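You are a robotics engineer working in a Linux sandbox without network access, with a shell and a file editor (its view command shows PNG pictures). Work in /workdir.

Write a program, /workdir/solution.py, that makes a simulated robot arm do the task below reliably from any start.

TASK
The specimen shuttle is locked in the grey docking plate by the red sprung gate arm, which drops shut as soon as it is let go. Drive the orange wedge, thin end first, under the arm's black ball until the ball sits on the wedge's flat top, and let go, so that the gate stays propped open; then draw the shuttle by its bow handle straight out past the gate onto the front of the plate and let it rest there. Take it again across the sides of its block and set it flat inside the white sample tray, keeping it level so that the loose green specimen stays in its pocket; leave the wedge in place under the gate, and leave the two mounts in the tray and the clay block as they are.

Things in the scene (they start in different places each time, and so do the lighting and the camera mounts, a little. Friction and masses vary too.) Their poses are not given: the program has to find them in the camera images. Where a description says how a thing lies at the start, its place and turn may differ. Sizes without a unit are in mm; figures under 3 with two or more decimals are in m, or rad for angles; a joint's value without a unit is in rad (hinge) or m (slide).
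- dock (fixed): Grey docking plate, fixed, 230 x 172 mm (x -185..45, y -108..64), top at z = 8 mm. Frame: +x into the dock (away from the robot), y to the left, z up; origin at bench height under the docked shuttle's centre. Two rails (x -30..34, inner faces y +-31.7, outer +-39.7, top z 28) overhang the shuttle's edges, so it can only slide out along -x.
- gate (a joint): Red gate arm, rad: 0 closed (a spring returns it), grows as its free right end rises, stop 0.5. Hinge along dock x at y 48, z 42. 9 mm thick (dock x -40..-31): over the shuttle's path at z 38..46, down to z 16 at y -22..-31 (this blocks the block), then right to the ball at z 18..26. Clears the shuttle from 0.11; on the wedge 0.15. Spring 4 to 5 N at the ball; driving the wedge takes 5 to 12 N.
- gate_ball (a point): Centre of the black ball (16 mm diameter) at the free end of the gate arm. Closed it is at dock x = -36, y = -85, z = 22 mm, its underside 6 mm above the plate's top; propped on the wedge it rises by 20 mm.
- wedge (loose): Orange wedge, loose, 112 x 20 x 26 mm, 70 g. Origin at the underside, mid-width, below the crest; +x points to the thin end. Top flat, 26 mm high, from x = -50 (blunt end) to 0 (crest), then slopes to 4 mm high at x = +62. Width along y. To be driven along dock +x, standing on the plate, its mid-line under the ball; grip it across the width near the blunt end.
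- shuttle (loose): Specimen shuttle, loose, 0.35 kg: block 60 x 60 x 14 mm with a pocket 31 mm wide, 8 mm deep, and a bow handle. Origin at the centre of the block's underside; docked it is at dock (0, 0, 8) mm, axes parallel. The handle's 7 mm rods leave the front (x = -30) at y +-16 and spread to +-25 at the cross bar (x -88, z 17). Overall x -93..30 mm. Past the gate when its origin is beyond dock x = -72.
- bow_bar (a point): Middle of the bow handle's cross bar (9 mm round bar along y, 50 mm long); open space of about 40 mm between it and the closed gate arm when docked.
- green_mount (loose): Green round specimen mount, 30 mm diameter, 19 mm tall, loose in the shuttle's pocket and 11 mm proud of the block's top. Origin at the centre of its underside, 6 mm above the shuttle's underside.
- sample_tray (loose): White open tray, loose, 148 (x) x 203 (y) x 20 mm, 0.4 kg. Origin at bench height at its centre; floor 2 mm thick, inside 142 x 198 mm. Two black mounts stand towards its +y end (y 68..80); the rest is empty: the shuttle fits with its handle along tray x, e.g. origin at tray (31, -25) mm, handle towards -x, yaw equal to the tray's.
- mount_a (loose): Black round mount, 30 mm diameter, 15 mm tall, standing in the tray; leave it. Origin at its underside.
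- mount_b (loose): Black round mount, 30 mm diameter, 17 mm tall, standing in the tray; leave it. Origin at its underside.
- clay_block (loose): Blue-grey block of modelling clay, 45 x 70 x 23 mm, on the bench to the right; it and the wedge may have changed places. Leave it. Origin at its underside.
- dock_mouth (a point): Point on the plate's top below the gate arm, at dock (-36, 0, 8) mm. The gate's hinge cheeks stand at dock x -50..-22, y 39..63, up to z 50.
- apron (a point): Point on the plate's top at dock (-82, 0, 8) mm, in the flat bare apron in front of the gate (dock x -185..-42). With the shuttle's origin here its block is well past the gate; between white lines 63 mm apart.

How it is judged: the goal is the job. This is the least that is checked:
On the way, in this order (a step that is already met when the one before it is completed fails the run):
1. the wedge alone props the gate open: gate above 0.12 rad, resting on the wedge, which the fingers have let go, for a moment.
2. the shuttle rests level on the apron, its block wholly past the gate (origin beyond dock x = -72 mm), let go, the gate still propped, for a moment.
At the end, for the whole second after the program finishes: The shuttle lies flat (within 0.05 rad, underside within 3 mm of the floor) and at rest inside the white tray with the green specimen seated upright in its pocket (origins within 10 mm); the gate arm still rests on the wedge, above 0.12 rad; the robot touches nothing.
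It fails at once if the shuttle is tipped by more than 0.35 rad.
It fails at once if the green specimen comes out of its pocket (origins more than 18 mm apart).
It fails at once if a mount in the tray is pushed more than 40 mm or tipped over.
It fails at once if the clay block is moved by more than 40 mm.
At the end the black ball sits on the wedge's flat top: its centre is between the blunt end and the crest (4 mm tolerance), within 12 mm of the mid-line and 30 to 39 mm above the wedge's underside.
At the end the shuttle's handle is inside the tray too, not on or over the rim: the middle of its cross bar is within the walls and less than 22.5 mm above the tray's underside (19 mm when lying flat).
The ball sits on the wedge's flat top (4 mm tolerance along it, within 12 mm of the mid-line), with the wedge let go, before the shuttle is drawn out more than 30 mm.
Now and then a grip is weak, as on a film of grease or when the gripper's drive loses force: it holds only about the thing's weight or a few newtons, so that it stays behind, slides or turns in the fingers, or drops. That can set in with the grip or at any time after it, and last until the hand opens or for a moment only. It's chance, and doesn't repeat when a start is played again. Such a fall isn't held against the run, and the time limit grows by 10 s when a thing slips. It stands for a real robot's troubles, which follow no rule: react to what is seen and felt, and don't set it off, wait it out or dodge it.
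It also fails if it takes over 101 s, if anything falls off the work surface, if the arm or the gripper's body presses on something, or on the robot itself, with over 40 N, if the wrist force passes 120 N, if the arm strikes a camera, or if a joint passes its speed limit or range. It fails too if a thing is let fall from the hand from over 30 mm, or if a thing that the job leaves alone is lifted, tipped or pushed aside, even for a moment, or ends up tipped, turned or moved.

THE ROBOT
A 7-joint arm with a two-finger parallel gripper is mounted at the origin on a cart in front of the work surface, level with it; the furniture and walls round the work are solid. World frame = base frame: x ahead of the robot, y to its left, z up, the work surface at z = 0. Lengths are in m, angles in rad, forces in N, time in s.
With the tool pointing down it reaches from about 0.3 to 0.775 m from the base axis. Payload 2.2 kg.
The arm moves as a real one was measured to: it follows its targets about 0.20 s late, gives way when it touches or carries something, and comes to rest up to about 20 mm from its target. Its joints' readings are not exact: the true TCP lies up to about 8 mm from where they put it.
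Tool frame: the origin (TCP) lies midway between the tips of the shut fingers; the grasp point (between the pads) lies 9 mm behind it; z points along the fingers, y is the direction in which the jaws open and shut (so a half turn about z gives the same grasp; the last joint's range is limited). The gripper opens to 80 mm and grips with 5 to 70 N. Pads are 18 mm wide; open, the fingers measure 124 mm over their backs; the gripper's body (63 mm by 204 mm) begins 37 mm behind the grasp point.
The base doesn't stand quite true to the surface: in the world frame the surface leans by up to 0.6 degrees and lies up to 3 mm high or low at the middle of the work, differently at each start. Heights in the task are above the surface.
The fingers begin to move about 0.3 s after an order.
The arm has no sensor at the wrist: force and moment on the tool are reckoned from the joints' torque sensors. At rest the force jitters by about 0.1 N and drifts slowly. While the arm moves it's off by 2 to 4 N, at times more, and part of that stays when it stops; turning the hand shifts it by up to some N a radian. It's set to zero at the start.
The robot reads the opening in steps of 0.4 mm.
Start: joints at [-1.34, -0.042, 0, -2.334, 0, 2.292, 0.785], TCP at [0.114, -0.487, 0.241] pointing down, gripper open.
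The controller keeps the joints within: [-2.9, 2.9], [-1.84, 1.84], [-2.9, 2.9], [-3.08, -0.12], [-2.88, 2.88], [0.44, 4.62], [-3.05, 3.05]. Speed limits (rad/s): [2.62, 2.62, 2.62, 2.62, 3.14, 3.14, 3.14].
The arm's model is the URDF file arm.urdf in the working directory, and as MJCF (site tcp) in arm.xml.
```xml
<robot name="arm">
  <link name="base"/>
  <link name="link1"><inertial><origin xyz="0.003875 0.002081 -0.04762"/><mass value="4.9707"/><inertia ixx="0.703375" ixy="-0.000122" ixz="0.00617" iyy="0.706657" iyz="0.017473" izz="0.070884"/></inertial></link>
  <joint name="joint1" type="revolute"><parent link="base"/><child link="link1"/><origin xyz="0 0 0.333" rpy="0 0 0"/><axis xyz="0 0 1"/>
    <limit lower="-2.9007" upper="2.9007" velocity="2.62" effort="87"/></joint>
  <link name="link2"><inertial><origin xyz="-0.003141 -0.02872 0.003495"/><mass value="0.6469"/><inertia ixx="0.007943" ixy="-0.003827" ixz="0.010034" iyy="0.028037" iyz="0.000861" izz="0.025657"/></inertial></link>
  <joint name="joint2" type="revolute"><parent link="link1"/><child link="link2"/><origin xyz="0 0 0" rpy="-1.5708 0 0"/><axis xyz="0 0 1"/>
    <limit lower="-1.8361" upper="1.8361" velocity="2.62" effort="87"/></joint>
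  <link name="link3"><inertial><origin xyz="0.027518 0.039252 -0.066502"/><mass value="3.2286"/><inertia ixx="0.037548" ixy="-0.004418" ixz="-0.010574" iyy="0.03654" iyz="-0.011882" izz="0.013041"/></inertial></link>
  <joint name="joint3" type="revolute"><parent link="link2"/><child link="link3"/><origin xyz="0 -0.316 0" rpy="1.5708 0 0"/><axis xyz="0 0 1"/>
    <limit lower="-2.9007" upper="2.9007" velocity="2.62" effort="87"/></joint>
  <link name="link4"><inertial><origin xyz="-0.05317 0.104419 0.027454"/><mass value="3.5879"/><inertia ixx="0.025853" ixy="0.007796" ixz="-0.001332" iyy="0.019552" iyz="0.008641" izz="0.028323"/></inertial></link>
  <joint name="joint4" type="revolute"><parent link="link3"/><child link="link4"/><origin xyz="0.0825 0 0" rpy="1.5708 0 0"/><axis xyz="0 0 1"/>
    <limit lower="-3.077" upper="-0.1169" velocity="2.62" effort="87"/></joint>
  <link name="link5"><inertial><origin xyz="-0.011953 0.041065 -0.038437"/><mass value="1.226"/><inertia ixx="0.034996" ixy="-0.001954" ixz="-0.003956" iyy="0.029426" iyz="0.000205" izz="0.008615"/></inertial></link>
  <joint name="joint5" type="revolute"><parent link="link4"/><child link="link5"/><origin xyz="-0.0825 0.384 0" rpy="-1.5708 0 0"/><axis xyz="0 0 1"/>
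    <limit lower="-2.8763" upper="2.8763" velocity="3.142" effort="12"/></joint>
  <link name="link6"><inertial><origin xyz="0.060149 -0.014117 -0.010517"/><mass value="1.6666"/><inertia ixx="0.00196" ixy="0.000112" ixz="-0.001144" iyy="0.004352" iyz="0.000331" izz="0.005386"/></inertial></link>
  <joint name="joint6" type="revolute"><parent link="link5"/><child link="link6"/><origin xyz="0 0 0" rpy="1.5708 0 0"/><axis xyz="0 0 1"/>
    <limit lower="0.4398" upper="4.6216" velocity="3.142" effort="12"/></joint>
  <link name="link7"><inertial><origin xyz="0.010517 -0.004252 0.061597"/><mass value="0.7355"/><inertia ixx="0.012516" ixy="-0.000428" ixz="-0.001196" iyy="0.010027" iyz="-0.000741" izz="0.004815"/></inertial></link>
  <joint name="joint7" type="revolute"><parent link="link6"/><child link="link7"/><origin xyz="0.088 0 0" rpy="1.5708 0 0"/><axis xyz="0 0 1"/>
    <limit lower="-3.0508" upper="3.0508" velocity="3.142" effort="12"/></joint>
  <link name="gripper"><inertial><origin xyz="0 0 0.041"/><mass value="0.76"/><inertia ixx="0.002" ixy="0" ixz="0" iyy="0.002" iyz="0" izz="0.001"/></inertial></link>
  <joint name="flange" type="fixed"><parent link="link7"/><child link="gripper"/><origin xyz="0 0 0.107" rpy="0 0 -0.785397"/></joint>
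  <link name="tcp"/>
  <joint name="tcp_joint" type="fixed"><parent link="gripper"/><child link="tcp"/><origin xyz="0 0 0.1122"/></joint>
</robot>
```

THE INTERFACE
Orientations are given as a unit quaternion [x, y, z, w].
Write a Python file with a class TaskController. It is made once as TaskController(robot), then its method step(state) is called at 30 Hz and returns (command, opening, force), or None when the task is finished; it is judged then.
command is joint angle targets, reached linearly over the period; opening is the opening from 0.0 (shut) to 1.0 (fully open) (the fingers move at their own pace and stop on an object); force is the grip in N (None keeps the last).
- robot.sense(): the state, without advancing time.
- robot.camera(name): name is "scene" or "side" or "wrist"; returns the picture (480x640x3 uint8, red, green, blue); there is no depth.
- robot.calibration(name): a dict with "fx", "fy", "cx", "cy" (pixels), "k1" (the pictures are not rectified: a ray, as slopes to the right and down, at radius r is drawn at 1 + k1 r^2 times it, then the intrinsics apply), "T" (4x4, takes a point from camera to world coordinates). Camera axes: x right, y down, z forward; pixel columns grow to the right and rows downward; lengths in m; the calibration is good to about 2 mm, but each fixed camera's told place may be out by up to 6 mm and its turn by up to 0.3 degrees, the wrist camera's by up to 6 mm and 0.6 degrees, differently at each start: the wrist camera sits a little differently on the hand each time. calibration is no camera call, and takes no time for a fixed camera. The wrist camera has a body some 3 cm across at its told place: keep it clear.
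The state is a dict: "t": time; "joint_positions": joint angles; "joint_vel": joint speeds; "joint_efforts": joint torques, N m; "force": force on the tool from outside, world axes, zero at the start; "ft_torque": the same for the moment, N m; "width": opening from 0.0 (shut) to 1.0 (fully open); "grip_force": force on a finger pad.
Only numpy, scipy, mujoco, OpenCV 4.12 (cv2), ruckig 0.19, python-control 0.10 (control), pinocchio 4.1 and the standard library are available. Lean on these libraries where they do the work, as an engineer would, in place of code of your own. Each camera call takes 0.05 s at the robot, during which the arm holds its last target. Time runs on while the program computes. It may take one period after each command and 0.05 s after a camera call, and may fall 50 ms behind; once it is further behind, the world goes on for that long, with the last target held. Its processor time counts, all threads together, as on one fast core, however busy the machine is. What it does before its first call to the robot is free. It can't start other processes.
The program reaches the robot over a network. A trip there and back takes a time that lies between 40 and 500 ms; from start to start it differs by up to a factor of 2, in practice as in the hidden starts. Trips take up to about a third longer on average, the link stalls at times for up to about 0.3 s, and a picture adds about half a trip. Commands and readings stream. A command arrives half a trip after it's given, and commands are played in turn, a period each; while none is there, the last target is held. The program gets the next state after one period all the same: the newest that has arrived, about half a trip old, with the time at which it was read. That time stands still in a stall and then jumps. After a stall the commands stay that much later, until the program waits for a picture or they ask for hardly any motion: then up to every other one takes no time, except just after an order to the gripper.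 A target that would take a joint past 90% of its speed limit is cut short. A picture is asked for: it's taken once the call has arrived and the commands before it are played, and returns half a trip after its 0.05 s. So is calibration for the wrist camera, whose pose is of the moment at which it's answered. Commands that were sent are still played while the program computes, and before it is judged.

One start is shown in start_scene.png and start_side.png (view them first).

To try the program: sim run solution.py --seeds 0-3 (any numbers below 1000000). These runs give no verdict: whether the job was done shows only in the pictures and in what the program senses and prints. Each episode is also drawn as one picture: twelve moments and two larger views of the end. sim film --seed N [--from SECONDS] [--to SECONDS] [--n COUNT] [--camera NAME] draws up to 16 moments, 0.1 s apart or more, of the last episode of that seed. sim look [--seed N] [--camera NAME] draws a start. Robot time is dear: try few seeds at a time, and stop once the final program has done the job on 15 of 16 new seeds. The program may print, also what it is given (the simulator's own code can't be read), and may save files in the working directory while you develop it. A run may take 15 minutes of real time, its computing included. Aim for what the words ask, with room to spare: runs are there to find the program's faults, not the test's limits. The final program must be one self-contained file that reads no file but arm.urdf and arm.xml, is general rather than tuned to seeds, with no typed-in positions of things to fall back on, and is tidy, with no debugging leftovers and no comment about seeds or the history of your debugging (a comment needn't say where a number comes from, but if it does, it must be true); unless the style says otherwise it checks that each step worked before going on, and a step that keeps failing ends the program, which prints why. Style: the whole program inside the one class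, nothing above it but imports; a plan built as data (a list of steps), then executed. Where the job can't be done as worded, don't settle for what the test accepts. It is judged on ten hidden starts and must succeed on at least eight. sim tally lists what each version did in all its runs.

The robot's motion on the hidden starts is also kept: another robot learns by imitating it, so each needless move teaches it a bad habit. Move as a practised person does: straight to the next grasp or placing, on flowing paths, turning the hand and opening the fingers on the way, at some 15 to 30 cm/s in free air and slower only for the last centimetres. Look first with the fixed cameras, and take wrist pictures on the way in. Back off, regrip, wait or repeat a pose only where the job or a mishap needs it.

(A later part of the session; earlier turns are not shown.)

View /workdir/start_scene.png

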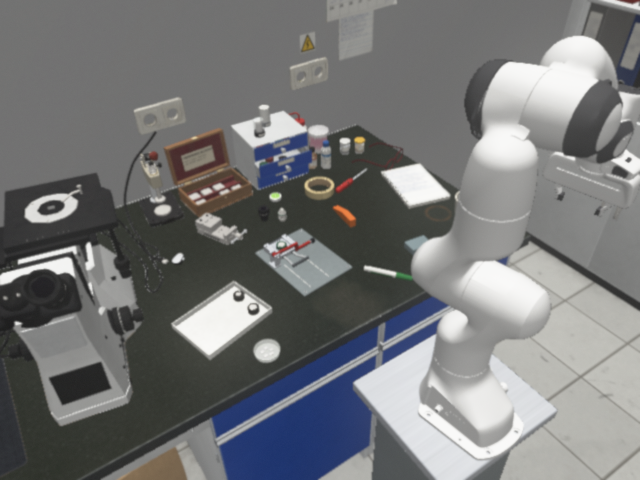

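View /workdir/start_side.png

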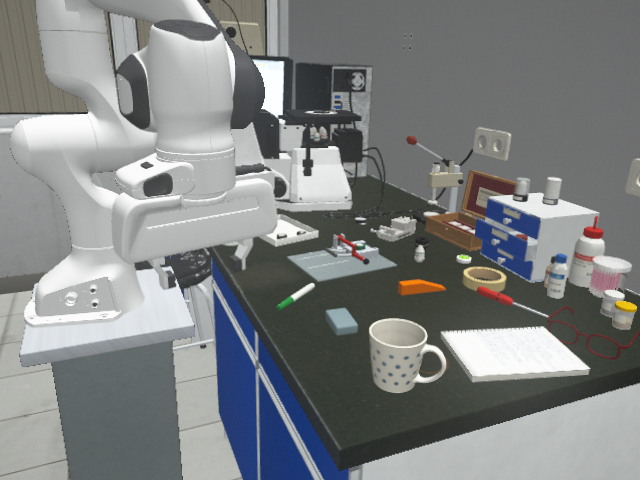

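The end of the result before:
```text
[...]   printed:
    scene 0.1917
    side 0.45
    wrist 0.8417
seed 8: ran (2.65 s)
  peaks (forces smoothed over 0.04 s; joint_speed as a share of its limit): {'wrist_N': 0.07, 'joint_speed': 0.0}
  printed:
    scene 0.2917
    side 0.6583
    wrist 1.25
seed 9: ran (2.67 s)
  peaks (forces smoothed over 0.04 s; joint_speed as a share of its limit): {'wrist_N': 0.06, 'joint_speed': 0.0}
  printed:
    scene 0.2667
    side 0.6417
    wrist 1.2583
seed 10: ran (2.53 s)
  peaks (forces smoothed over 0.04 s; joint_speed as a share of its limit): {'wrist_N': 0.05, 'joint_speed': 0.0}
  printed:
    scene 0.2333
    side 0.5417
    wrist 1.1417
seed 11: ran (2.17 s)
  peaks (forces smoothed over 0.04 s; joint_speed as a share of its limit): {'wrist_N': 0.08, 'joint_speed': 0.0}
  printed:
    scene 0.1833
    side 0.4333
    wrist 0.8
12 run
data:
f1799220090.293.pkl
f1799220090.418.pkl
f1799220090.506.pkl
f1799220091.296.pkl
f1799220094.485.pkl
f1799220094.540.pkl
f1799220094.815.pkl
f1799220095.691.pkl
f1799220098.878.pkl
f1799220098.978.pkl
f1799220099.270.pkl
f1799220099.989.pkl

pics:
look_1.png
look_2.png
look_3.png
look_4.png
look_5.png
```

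```bash
cd /workdir; cat > ortho.py <<'E'
import numpy as np, cv2, pickle, glob
def proj(c,P):
    T=c['T']; p=(P-T[:3,3])@T[:3,:3]; x=p[...,:2]/p[...,2:]
    x=x*(1+c['k1']*(x**2).sum(-1,keepdims=True))
    return x*[c['fx'],c['fy']]+[c['cx'],c['cy']]
def ortho(im,c,z=0.008,x0=.25,x1=.85,y0=-.5,y1=.55,res=.0016):
    X,Y=np.meshgrid(np.arange(x1,x0,-res),np.arange(y1,y0,-res),indexing='ij')
    uv=proj(c,np.stack([X,Y,X*0+z],-1)).astype(np.float32)
    o=cv2.remap(im,uv[...,0],uv[...,1],cv2.INTER_CUBIC)
    for x in np.arange(.3,.85,.1):
        for y in np.arange(-.4,.55,.1): cv2.circle(o,(int((y1-y)/res),int((x1-x)/res)),1,(255,255,0),-1)
    return o
if __name__=='__main__':
    D=[pickle.load(open(f,'rb')) for f in sorted(glob.glob('data/f*'))]
    for cam in('scene','side'):
        o=[ortho(*d[cam]) for d in D]
        cv2.imwrite(cam+'.png',np.vstack([np.hstack(o[i:i+3]) for i in range(0,12,3)])[...,::-1])
    import mujoco
    m=mujoco.MjModel.from_xml_path('arm.xml');da=mujoco.MjData(m)
    np.set_printoptions(precision=4,suppress=True)
    for d in D[:5]:
        da.qpos[:]=d['st']['joint_positions'];mujoco.mj_kinematics(m,da)
        T=np.eye(4);T[:3,:3]=da.site_xmat[0].reshape(3,3);T[:3,3]=da.site_xpos[0]
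        print(np.linalg.inv(T)@d['wrist'][1]['T'], {k:v for k,v in d['wrist'][1].items() if k!='T'})
    print(T)
E
python ortho.py
```

View /workdir/scene.png

View /workdir/side.png

```text
[[ 0.0002 -0.9448 -0.3276  0.0695]
 [ 1.      0.0004 -0.0005  0.0183]
 [ 0.0006 -0.3276  0.9448 -0.0931]
 [ 0.      0.      0.      1.    ]] {'fx': 377.83593271001024, 'fy': 377.83593271001024, 'cx': 317.900357256516, 'cy': 229.59763972317543, 'k1': -0.0252299905904193}
[[ 0.0002 -0.9448 -0.3276  0.0695]
 [ 1.      0.0004 -0.0005  0.0183]
 [ 0.0006 -0.3276  0.9448 -0.0931]
 [ 0.      0.      0.      1.    ]] {'fx': 377.83593271001024, 'fy': 377.83593271001024, 'cx': 317.900357256516, 'cy': 229.59763972317543, 'k1': -0.0252299905904193}
[[ 0.0002 -0.9448 -0.3276  0.0695]
 [ 1.      0.0004 -0.0005  0.0183]
 [ 0.0006 -0.3276  0.9448 -0.0931]
 [ 0.      0.      0.      1.    ]] {'fx': 377.83593271001024, 'fy': 377.83593271001024, 'cx': 317.900357256516, 'cy': 229.59763972317543, 'k1': -0.0252299905904193}
[[ 0.0002 -0.9448 -0.3276  0.0695]
 [ 1.      0.0004 -0.0005  0.0183]
 [ 0.0006 -0.3276  0.9448 -0.0931]
 [ 0.      0.      0.      1.    ]] {'fx': 377.83593271001024, 'fy': 377.83593271001024, 'cx': 317.900357256516, 'cy': 229.59763972317543, 'k1': -0.0252299905904193}
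[[ 0.0002 -0.9448 -0.3276  0.0695]
 [ 1.      0.0004 -0.0005  0.0183]
 [ 0.0006 -0.3276  0.9448 -0.0931]
 [ 0.      0.      0.      1.    ]] {'fx': 377.83593271001024, 'fy': 377.83593271001024, 'cx': 317.900357256516, 'cy': 229.59763972317543, 'k1': -0.0252299905904193}
[[ 0.2287 -0.9735 -0.0017  0.1139]
 [-0.9735 -0.2288  0.0071 -0.4848]
 [-0.0073  0.     -1.      0.238 ]
 [ 0.      0.      0.      1.    ]]
```

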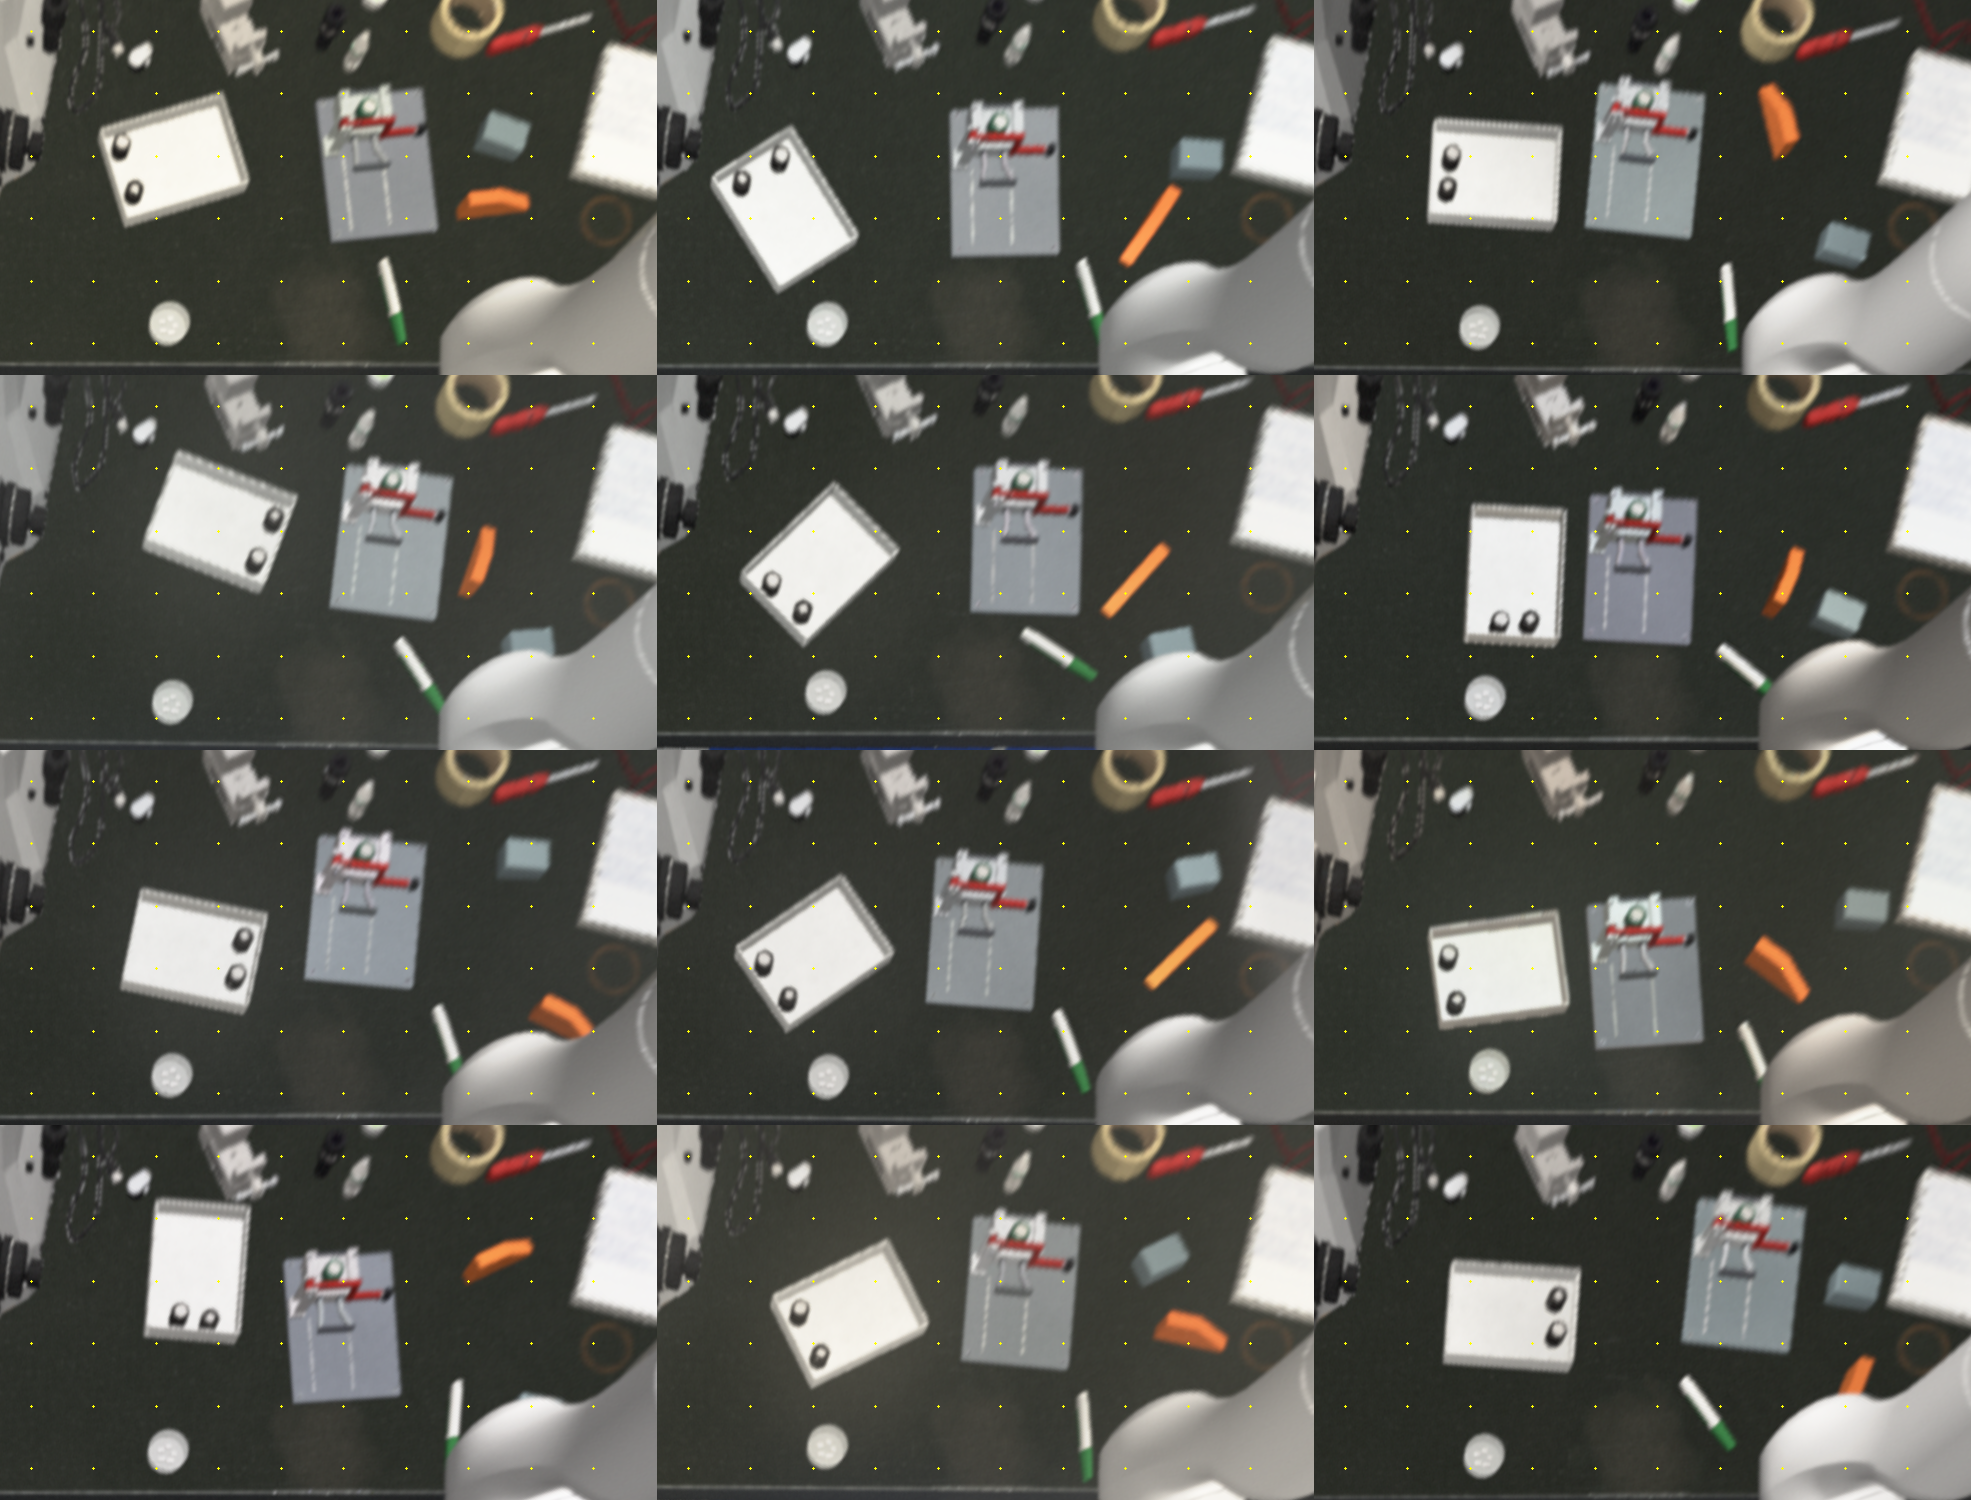

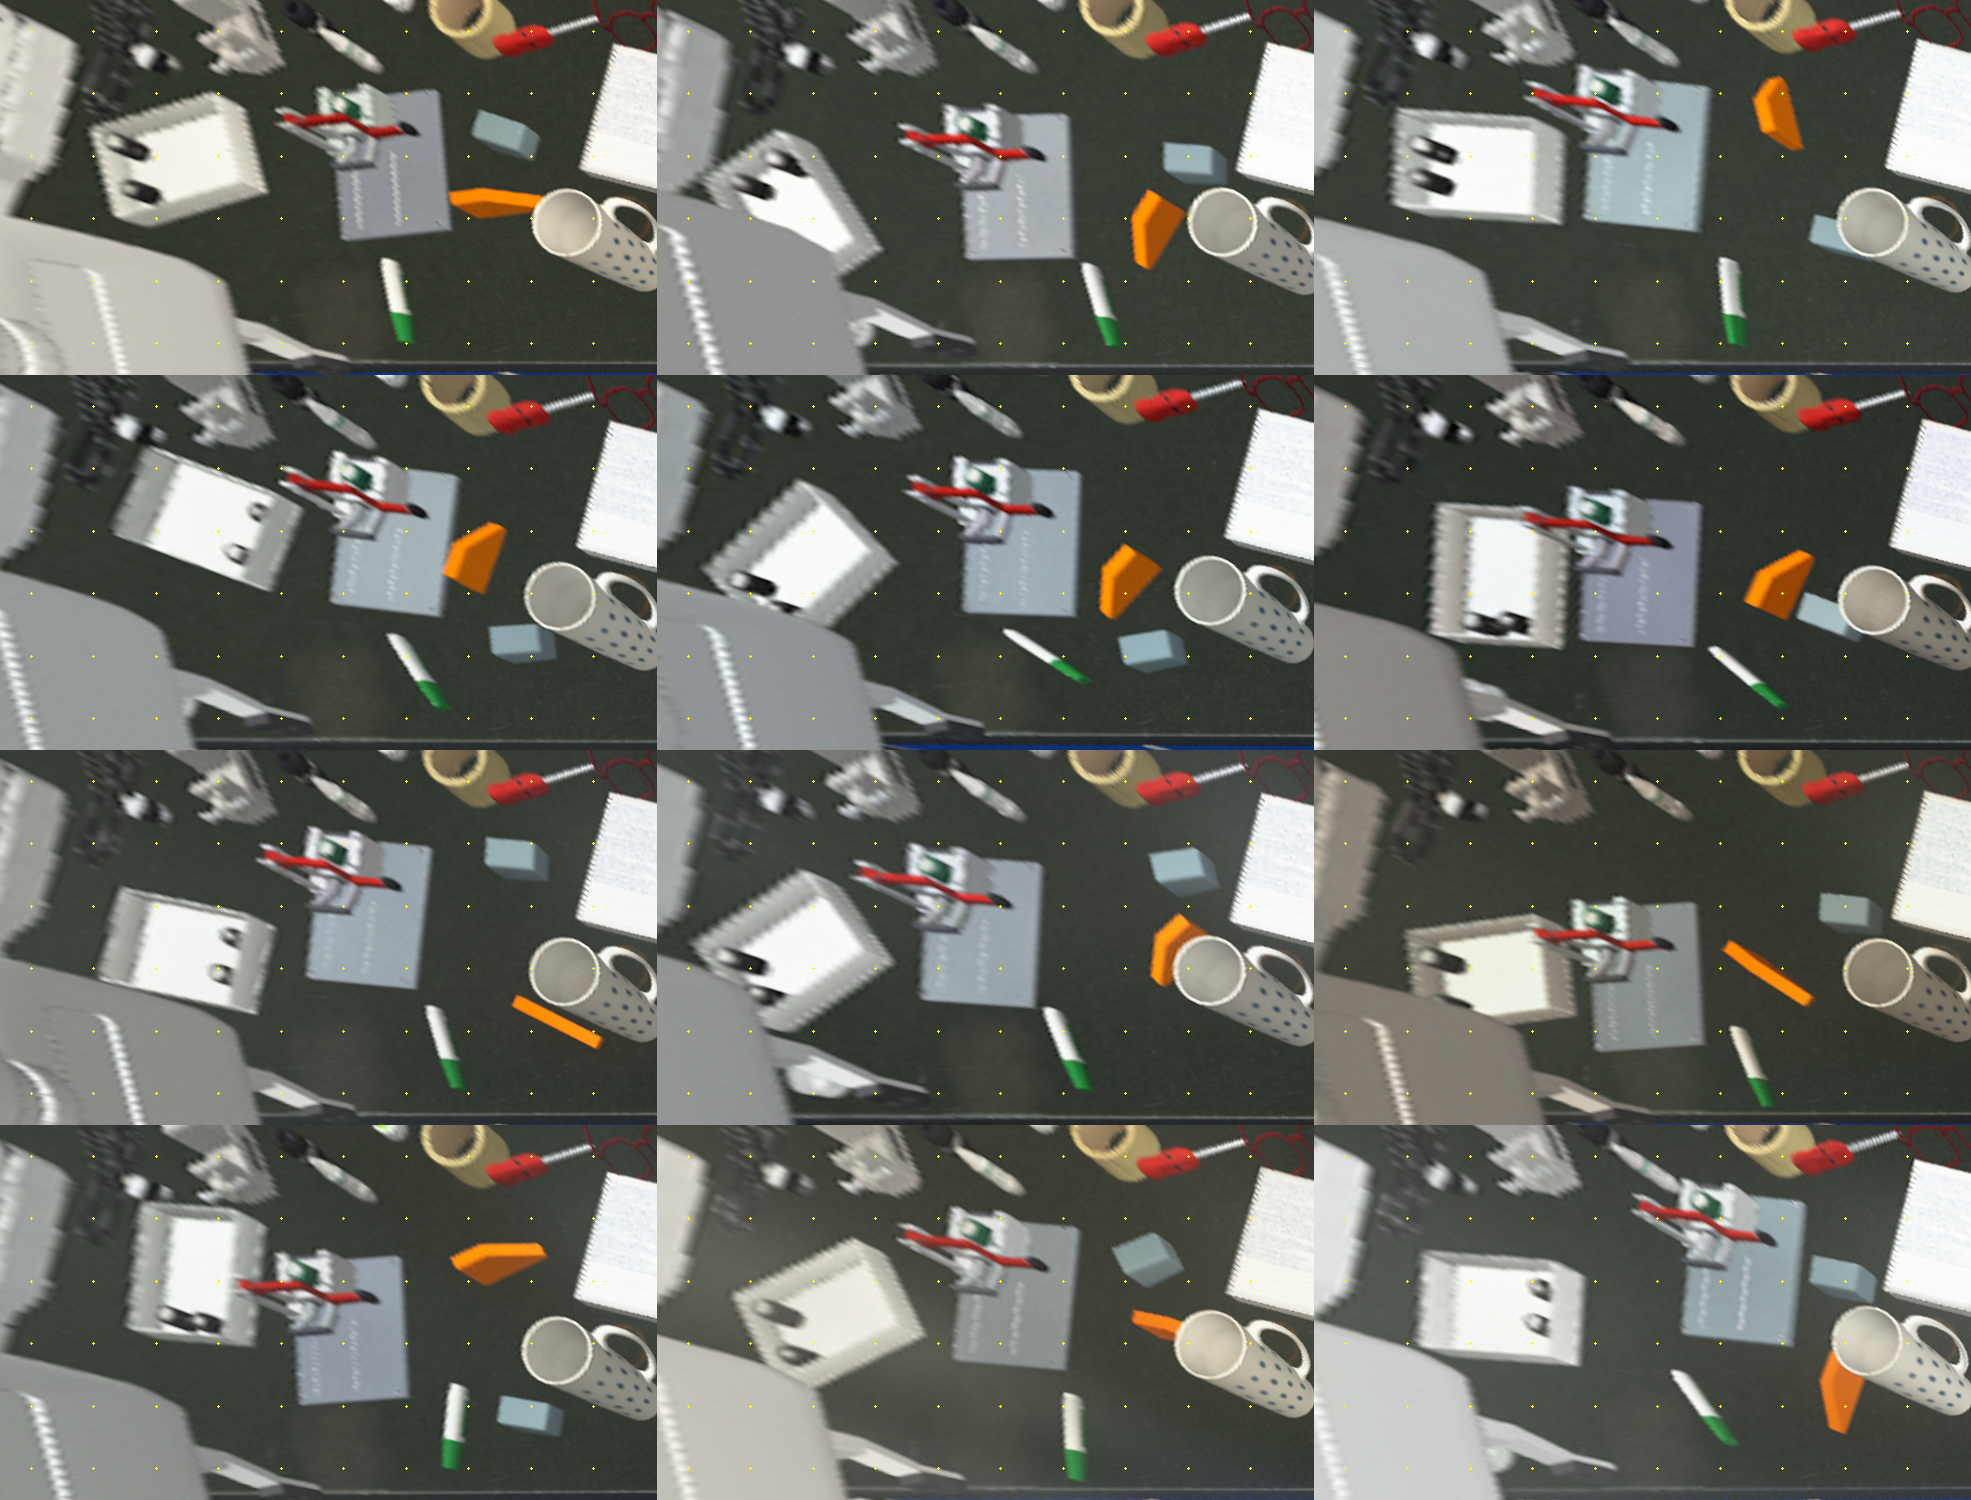

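```bash
cd /workdir; cat > cap1.py <<'E'
import numpy as np, pickle, os, time, mujoco
from scipy.spatial.transform import Rotation as Ro
class TaskController:
    def __init__(s, robot):
        s.r=robot; s.m=mujoco.MjModel.from_xml_path('arm.xml'); s.d=mujoco.MjData(s.m)
        s.log=[]; s.pics=[]; s.g=s.run(); s.op=1.
    def fk(s,q):
        s.d.qpos[:]=q; mujoco.mj_kinematics(s.m,s.d); mujoco.mj_comPos(s.m,s.d)
        J=np.zeros((6,7)); mujoco.mj_jacSite(s.m,s.d,J[:3],J[3:],0)
        return s.d.site_xpos[0].copy(), s.d.site_xmat[0].reshape(3,3).copy(), J
    def ik(s,x,q):
        R=Ro.from_euler('ZX',[x[3],np.pi]).as_matrix()
        for i in range(4):
            p,Rq,J=s.fk(q); e=np.r_[x[:3]-p,Ro.from_matrix(R@Rq.T).as_rotvec()]
            q=q+np.linalg.solve(np.vstack([J,[0,0,1,0,0,0,0]]),np.r_[e,-q[2]])
        return q
    def move(s,x,T):
        x=np.array(x,float); x0=s.x.copy(); n=int(T*30)
        for i in range(1,n+1):
            u=i/n; s.x=x0+(x-x0)*u**3*(10-15*u+6*u*u); s.q=s.ik(s.x,s.q); yield
    def wait(s,T):
        for i in range(int(T*30)): yield
    def pic(s,c='wrist'):
        a=s.r.sense(); im=s.r.camera(c); b=s.r.sense()
        s.pics.append((c,im,a,b,s.r.calibration(c) if c!='wrist' or not s.pics else None,len(s.log)))
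    def run(s):
        s.q=s.st['joint_positions'].copy(); p,R,_=s.fk(s.q); s.x=np.r_[p,np.arctan2(R[1,0],R[0,0])]
        s.pic(); s.pic('scene'); s.pic('side')
        for x,T,op in [([.5,-.25,.16,0],2.2,1),([.55,-.12,.12,0],1.2,.25),([.6,-.03,.09,0],1.2,0),([.56,-.03,.10,1.57],1.6,.35),([.56,-.03,.10,-1.57],2.4,1),([.55,.27,.14,0],2,.75),([.55,.27,.07,0],1.2,.75),([.50,.27,.07,0],2,.5),([.55,.27,.07,0],2,.5),([.55,.26,.07,0],1,.5),([.55,.26,.08,0],1,.5),([.55,-.03,.12,3.1],2.5,1)]:
            s.op=op
            yield from s.move(x,T); yield from s.wait(.8); s.pic()
        pickle.dump((s.log,s.pics),open(f'data/s{time.time():.3f}.pkl','wb'))
    def step(s, st):
        s.st=st
        try: next(s.g)
        except StopIteration: return None
        s.log.append((st,s.q.copy(),s.x.copy(),s.op))
        return s.q,s.op,20
E
sim run cap1.py --seeds 0-1; python -c "
import pickle,glob,cv2,numpy as np
for k,f in enumerate(sorted(glob.glob('data/s*'))):
  log,p=pickle.load(open(f,'rb')); o=[x[1] for x in p[3:]]
  cv2.imwrite(f'w{k}.png',np.vstack([np.hstack(o[i:i+3]) for i in range(0,12,3)])[...,::-1])
"
```

View /workdir/w0.png

```text
seed 0: ran (37.34 s, 0.06 s of it while the program computed)
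  peaks (forces smoothed over 0.04 s; joint_speed as a share of its limit): {'wrist_N': 0.98, 'joint_speed': 0.65}
seed 1: ran (35.53 s, 0.05 s of it while the program computed)
  peaks (forces smoothed over 0.04 s; joint_speed as a share of its limit): {'wrist_N': 0.96, 'joint_speed': 0.65}
seed 0 drawn, picture: /workdir/pics/film_14_0.png
seed 1 drawn, picture: /workdir/pics/film_14_1.png
2 run
```

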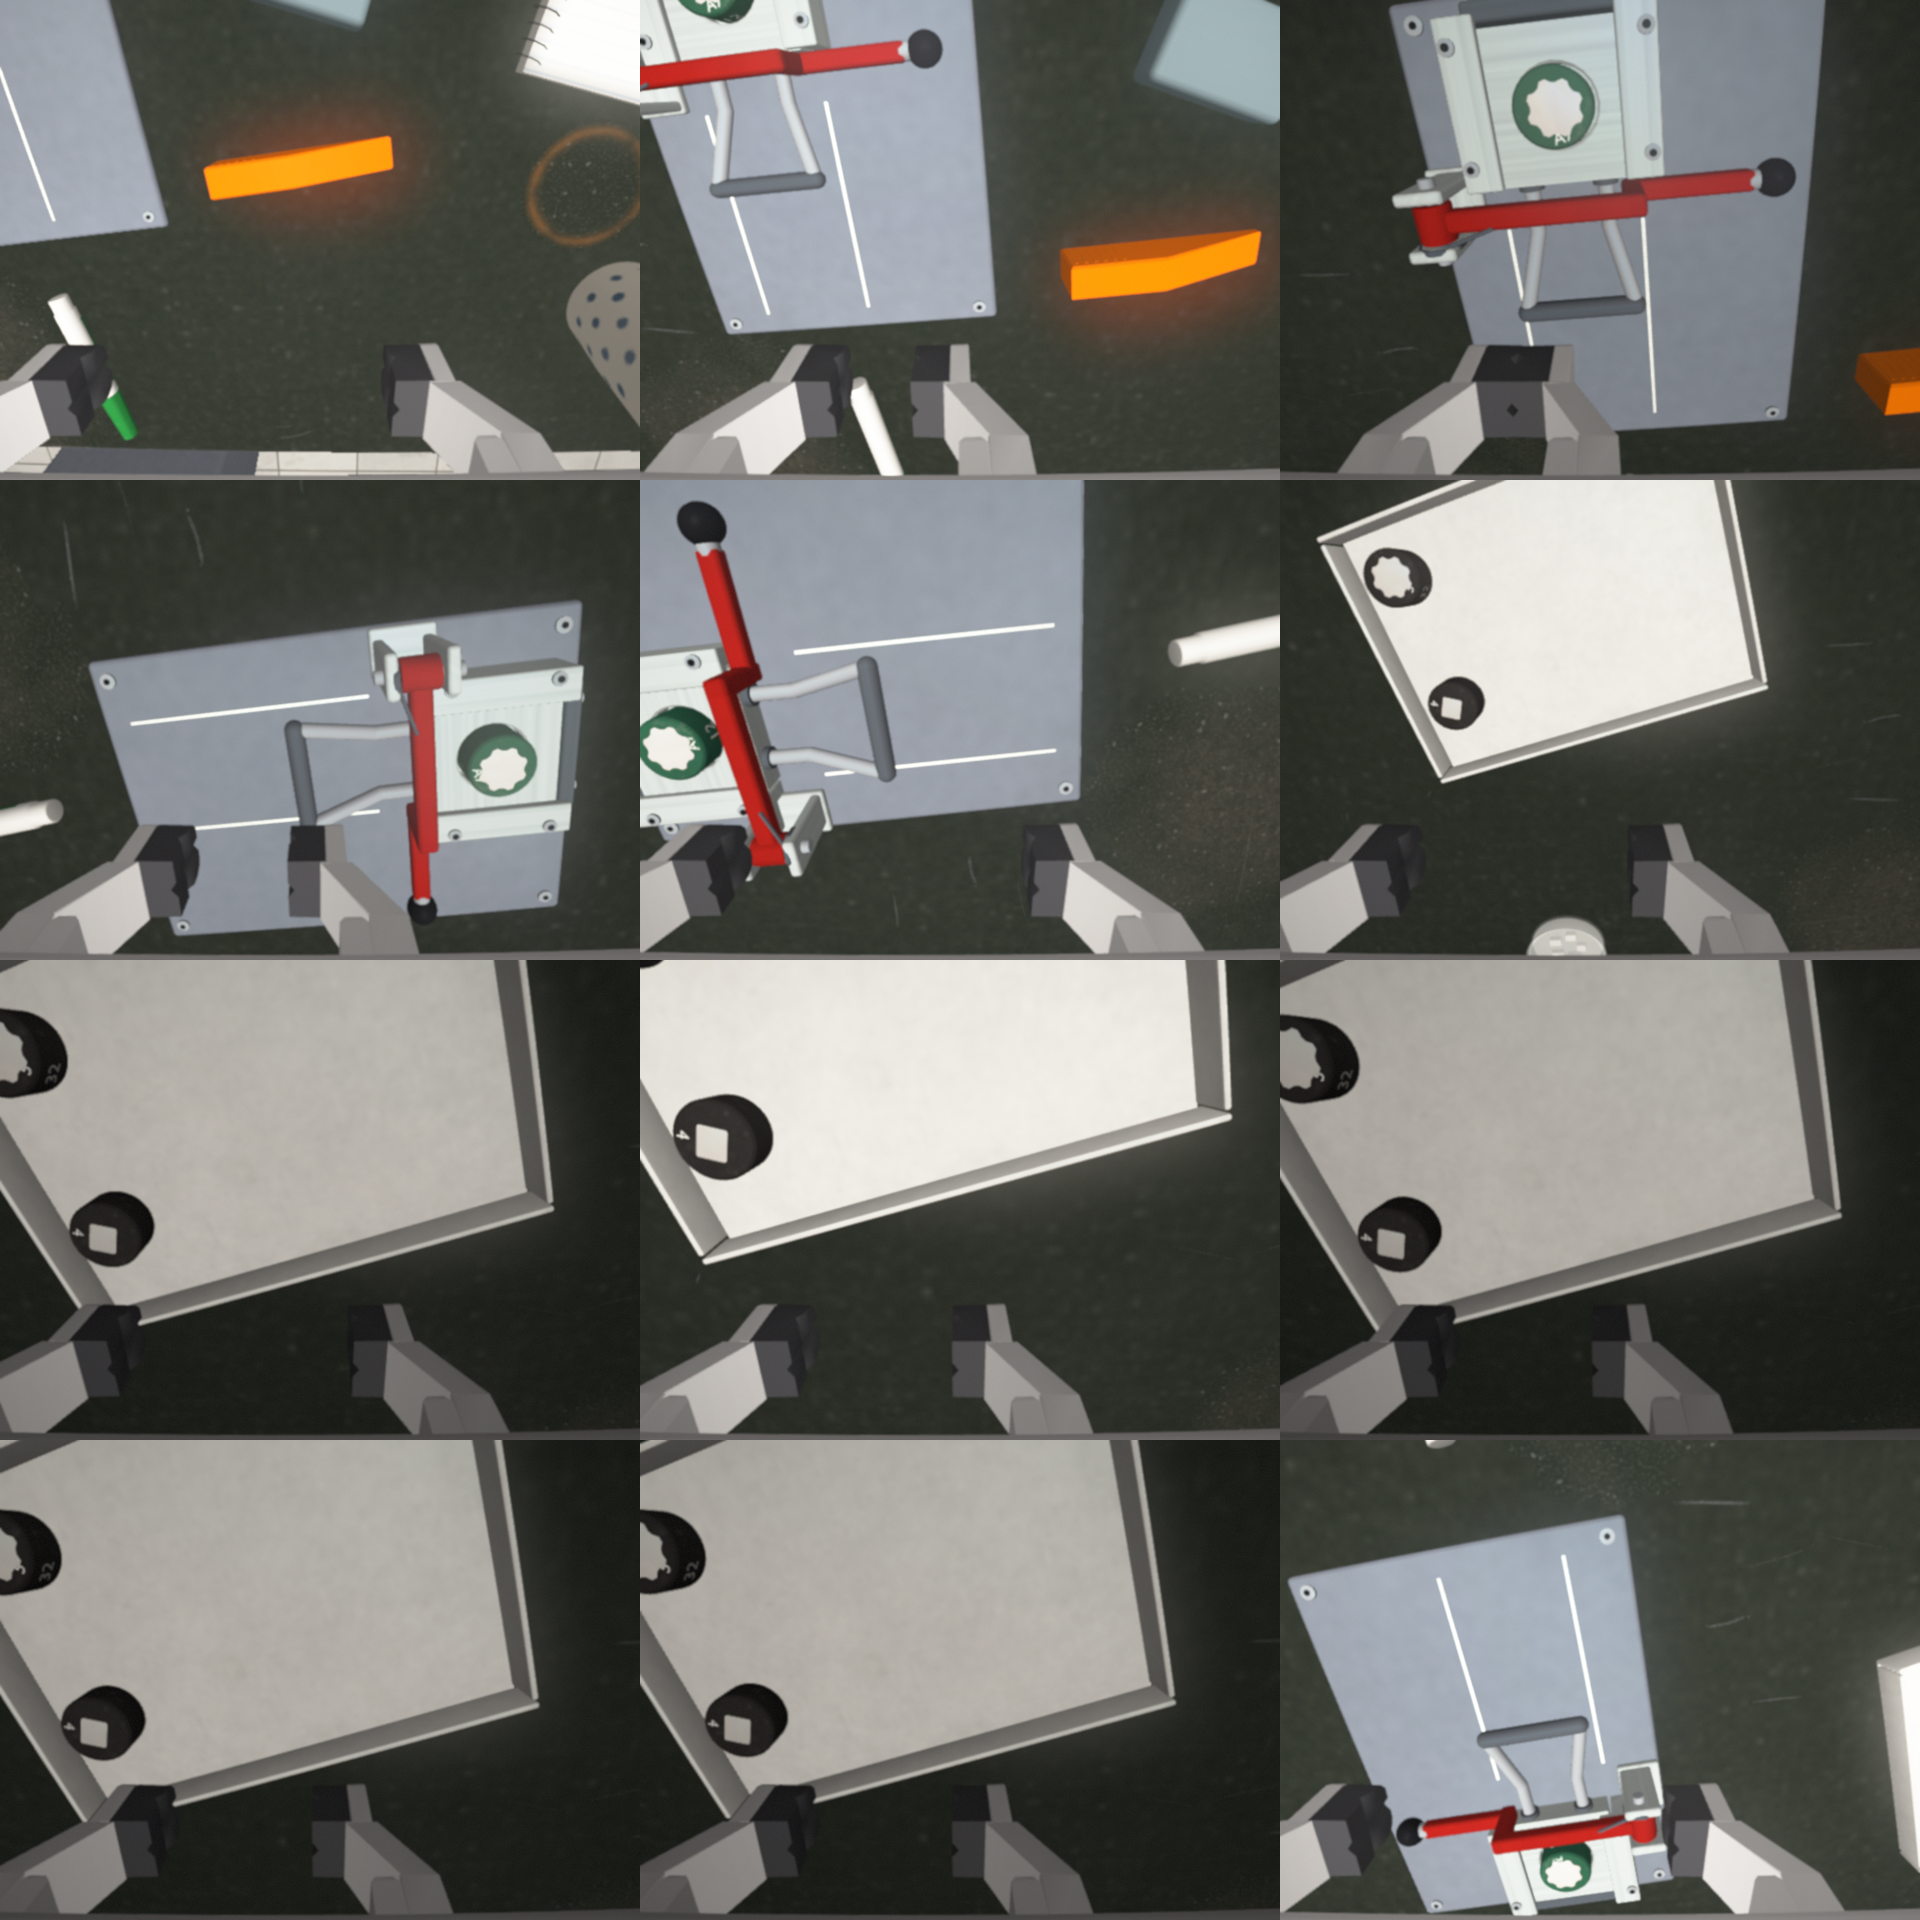

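```bash
cd /workdir; cat > dyn.py <<'E'
import pickle,glob,numpy as np,matplotlib; matplotlib.use('Agg'); import matplotlib.pyplot as plt, sys
from cap1 import TaskController as C
c=C(None)
f=sorted(glob.glob('data/s*'))[0]
log,p=pickle.load(open(f,'rb'))
t=np.array([l[0]['t'] for l in log]);q=np.array([l[0]['joint_positions'] for l in log]);qc=np.array([l[1] for l in log]);x=np.array([l[2] for l in log])
P=np.array([c.fk(a)[0] for a in q]);F=np.array([l[0]['force'] for l in log])
fig,a=plt.subplots(11,1,figsize=(18,20))
for j in range(7): a[j].plot(t,qc[:,j]-q[:,j]);a[j].plot(t,np.gradient(qc[:,j])*30*.1);a[j].grid();a[j].set_ylim(-.06,.06)
a[7].plot(t,(x[:,:3]-P)*1e3);a[7].set_ylim(-25,25);a[7].grid();a[8].plot(t,F);a[8].grid();a[9].plot(t,[[l[0]['width'],l[3]] for l in log]);a[10].plot(t,t-np.arange(len(t))/30)
plt.tight_layout();plt.savefig('d.png',dpi=90)
for x in p: print(x[0],x[2]['t'],x[3]['t'],np.abs(x[2]['joint_positions']-x[3]['joint_positions']).max())
E
python dyn.py
```

View /workdir/d.png

```text
wrist 0.0 0.1917 7.399608040870693e-06
scene 0.35 0.6167 1.1924336842494832e-05
side 0.6167 0.8833 7.76512873557067e-06
wrist 3.8917 4.1583 5.837963599170104e-05
wrist 6.1583 6.4333 8.745859391446134e-06
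wrist 8.4417 8.7167 8.533981925760992e-06
wrist 11.1167 11.4 0.00014983786326416837
wrist 14.5917 14.8667 0.0001290082999814146
wrist 17.675 17.9417 7.318821445401191e-05
wrist 19.95 20.2333 1.1871995438395011e-05
wrist 23.025 23.3 1.007496110611017e-05
wrist 26.1 26.3833 8.392171077620247e-06
wrist 28.175 28.4583 1.0107280878903716e-05
wrist 30.25 30.5333 1.3743404609911636e-05
wrist 33.8333 34.1083 0.00016295569588242742
```

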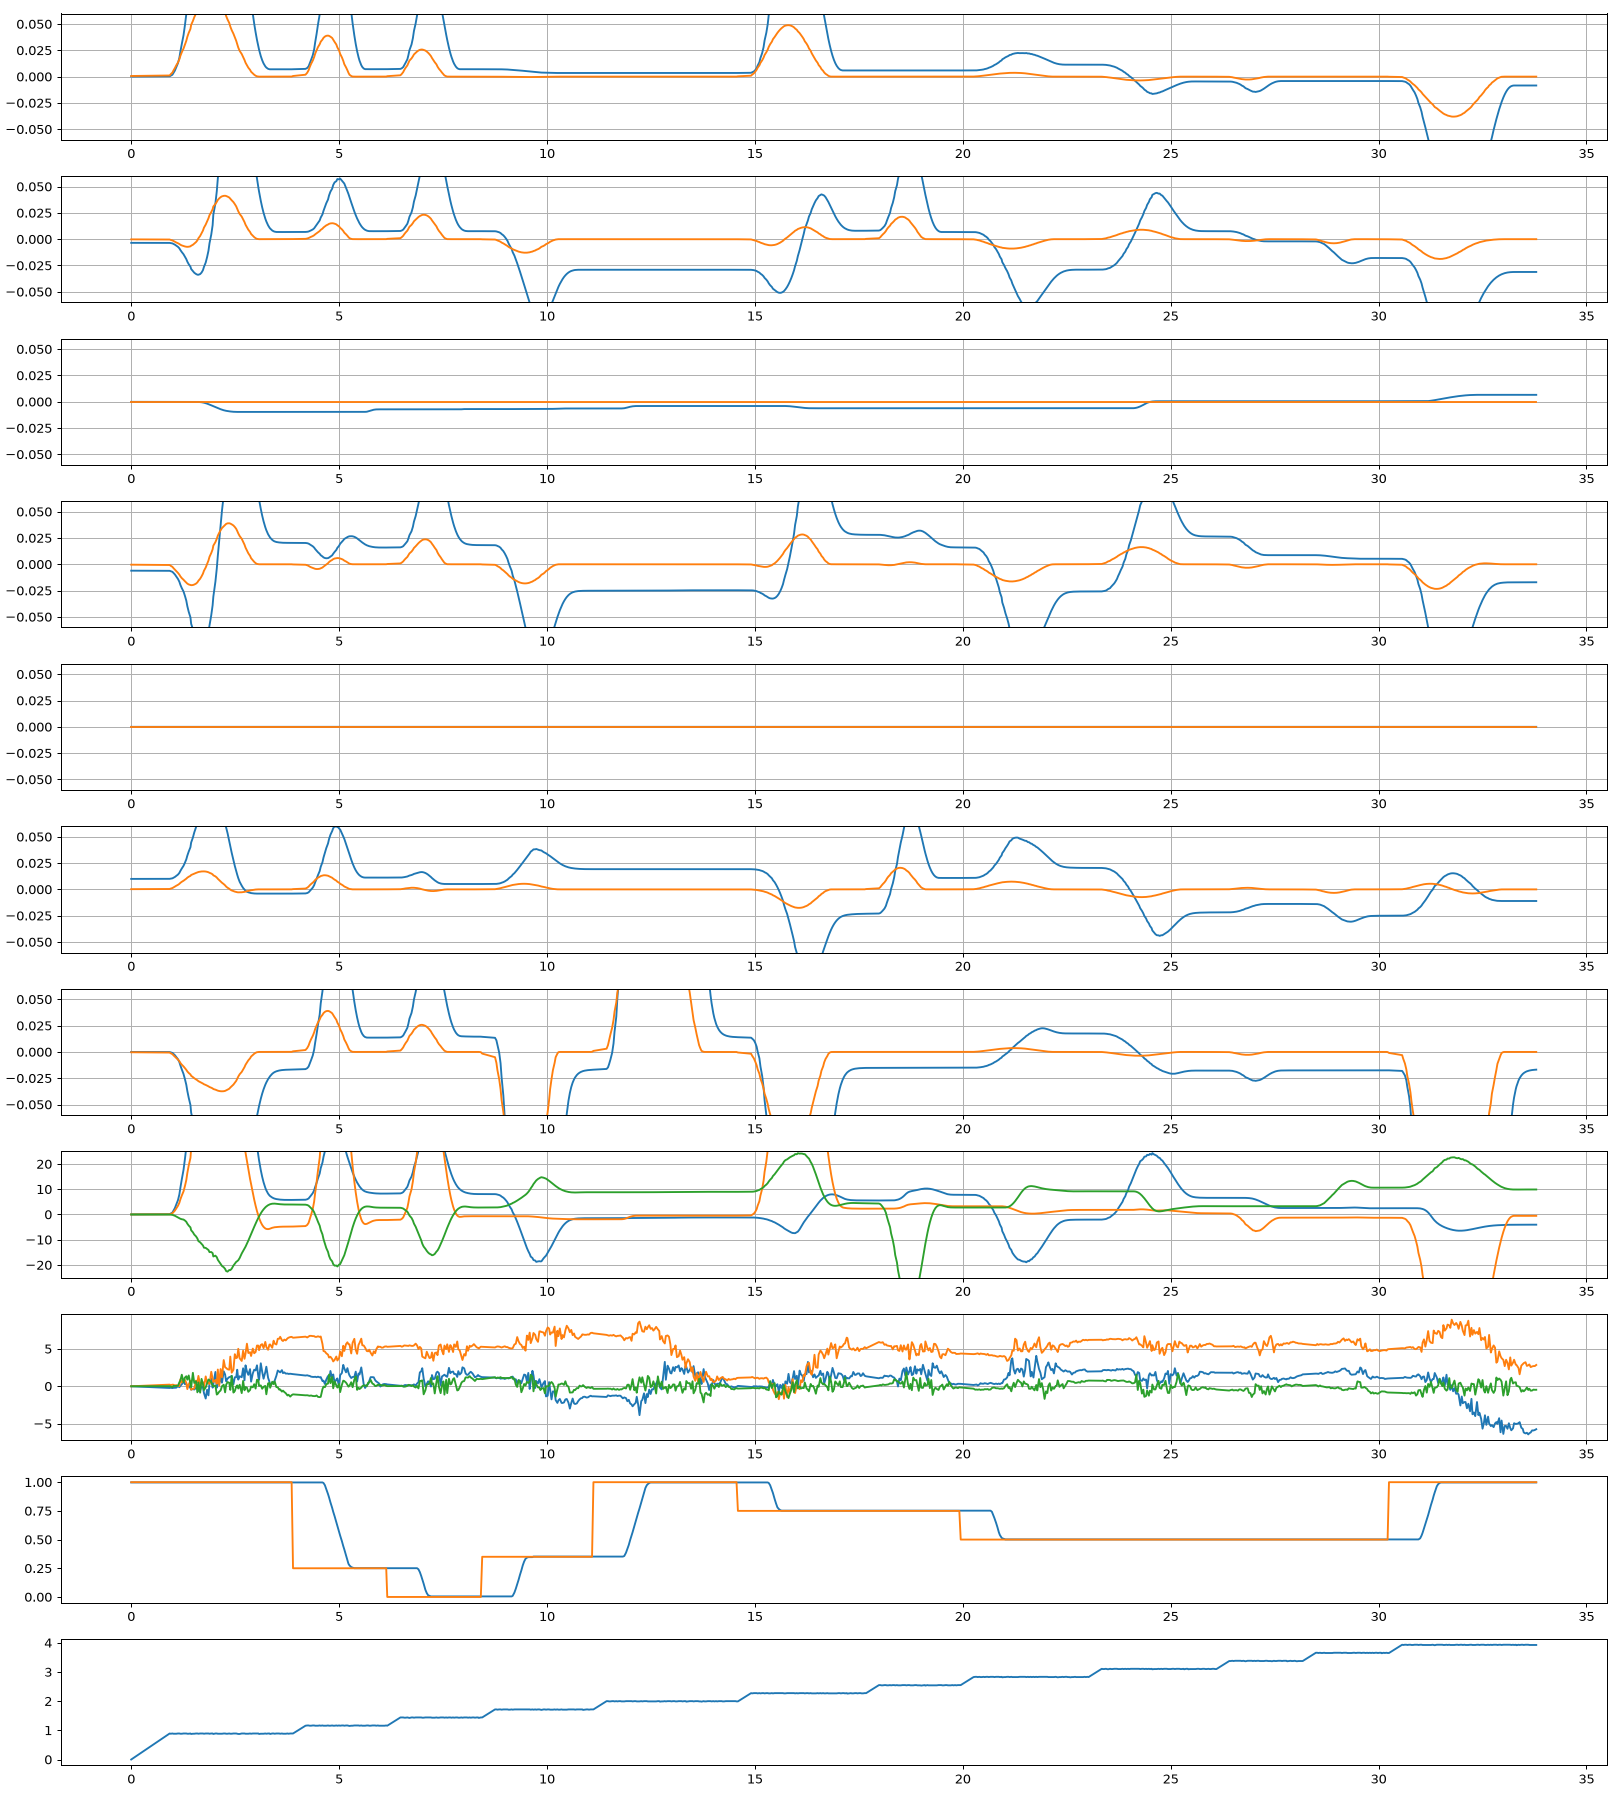

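```bash
cd /workdir; cat > fit.py <<'E'
import pickle,glob,numpy as np,mujoco
from scipy.optimize import least_squares
from scipy.signal import savgol_filter as sg
from cap1 import TaskController as C
np.set_printoptions(precision=3,suppress=True,linewidth=150)
c=C(None)
for f in sorted(glob.glob('data/s*')):
    log,p=pickle.load(open(f,'rb'))
    t=np.array([l[0]['t'] for l in log]);q=np.array([l[0]['joint_positions'] for l in log]);qc=np.array([l[1] for l in log]);v=np.array([l[0]['joint_vel'] for l in log])
    tc=t.copy()
    for x in p: tc[x[5]:x[5]+1]=x[3]['t']
    tt=np.arange(1,t[-1],1/30); I=lambda T,t,y:np.stack([np.interp(T,t,y[:,j]) for j in range(7)],1)
    Q=I(tt,t,q);V=sg(Q,7,3,1,1/30,axis=0);A=sg(Q,11,3,2,1/30,axis=0)
    J=np.array([c.fk(a)[2] for a in Q]);tau=[];G=[]
    for a,b,e in zip(Q,V,A):
        c.d.qpos[:]=a;c.d.qvel[:]=0;c.d.qacc[:]=0;mujoco.mj_inverse(c.m,c.d);g=c.d.qfrc_inverse.copy()
        c.d.qvel[:]=b;c.d.qacc[:]=e;mujoco.mj_inverse(c.m,c.d);tau.append(c.d.qfrc_inverse-g);G.append(g)
    tau=np.array(tau);G=np.array(G);mv=np.abs(V)>.015
    Jp=np.einsum('nij,nik->njk',J[:,:3],J[:,:3]);Jr=np.einsum('nij,nik->njk',J[:,3:],J[:,3:])
    Kq=np.array([40,30,50,25,35,25,10.]);Dq=np.array([4,6,5,5,3,2,1.])
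    def res(x):
        e=I(tt-x[0],tc,qc)-Q
        K=x[1]*Jp+x[2]*Jr+np.diag(Kq);D=x[3]*Jp+x[4]*Jr+np.diag(Dq*x[5])
        r=np.einsum('njk,nk->nj',K,e)-np.einsum('njk,nk->nj',D,V)-tau*x[6]-x[7:14]*np.sign(V)-x[14:21]-J[:,2]*x[21]
        return np.r_[r[mv],x[14:21]*.5]
    s=least_squares(res,np.r_[.25,750,15,37,2,1,1,np.ones(7),np.zeros(8)],loss='soft_l1',f_scale=.1,x_scale='jac')
    print(s.x[:7],s.x[7:14],s.x[14:],np.median(abs(s.fun)),np.std(s.fun),mv.sum(0))
E
python fit.py
```

```text
[ 0.299 98.374 -6.09   1.885 -0.603  0.931  0.17 ] [  0.442   0.506   0.207   0.61  153.386   0.375   0.102] [-0.071 -0.099  0.086 -0.159  0.    -0.069 -0.033  1.007] 0.0744923570632334 0.3055000551757327 [308 321  15 328   0 209 404]
[ 0.393 35.328 -7.628 -0.168 -0.559  0.76   0.064] [   0.365    0.479    0.001    0.544 -168.552    0.424    0.058] [-0.068 -0.154 -0.057 -0.213 -0.    -0.156 -0.033  0.452] 0.08057292711490935 0.3397325518053738 [307 320  16 330   0 209 405]
```

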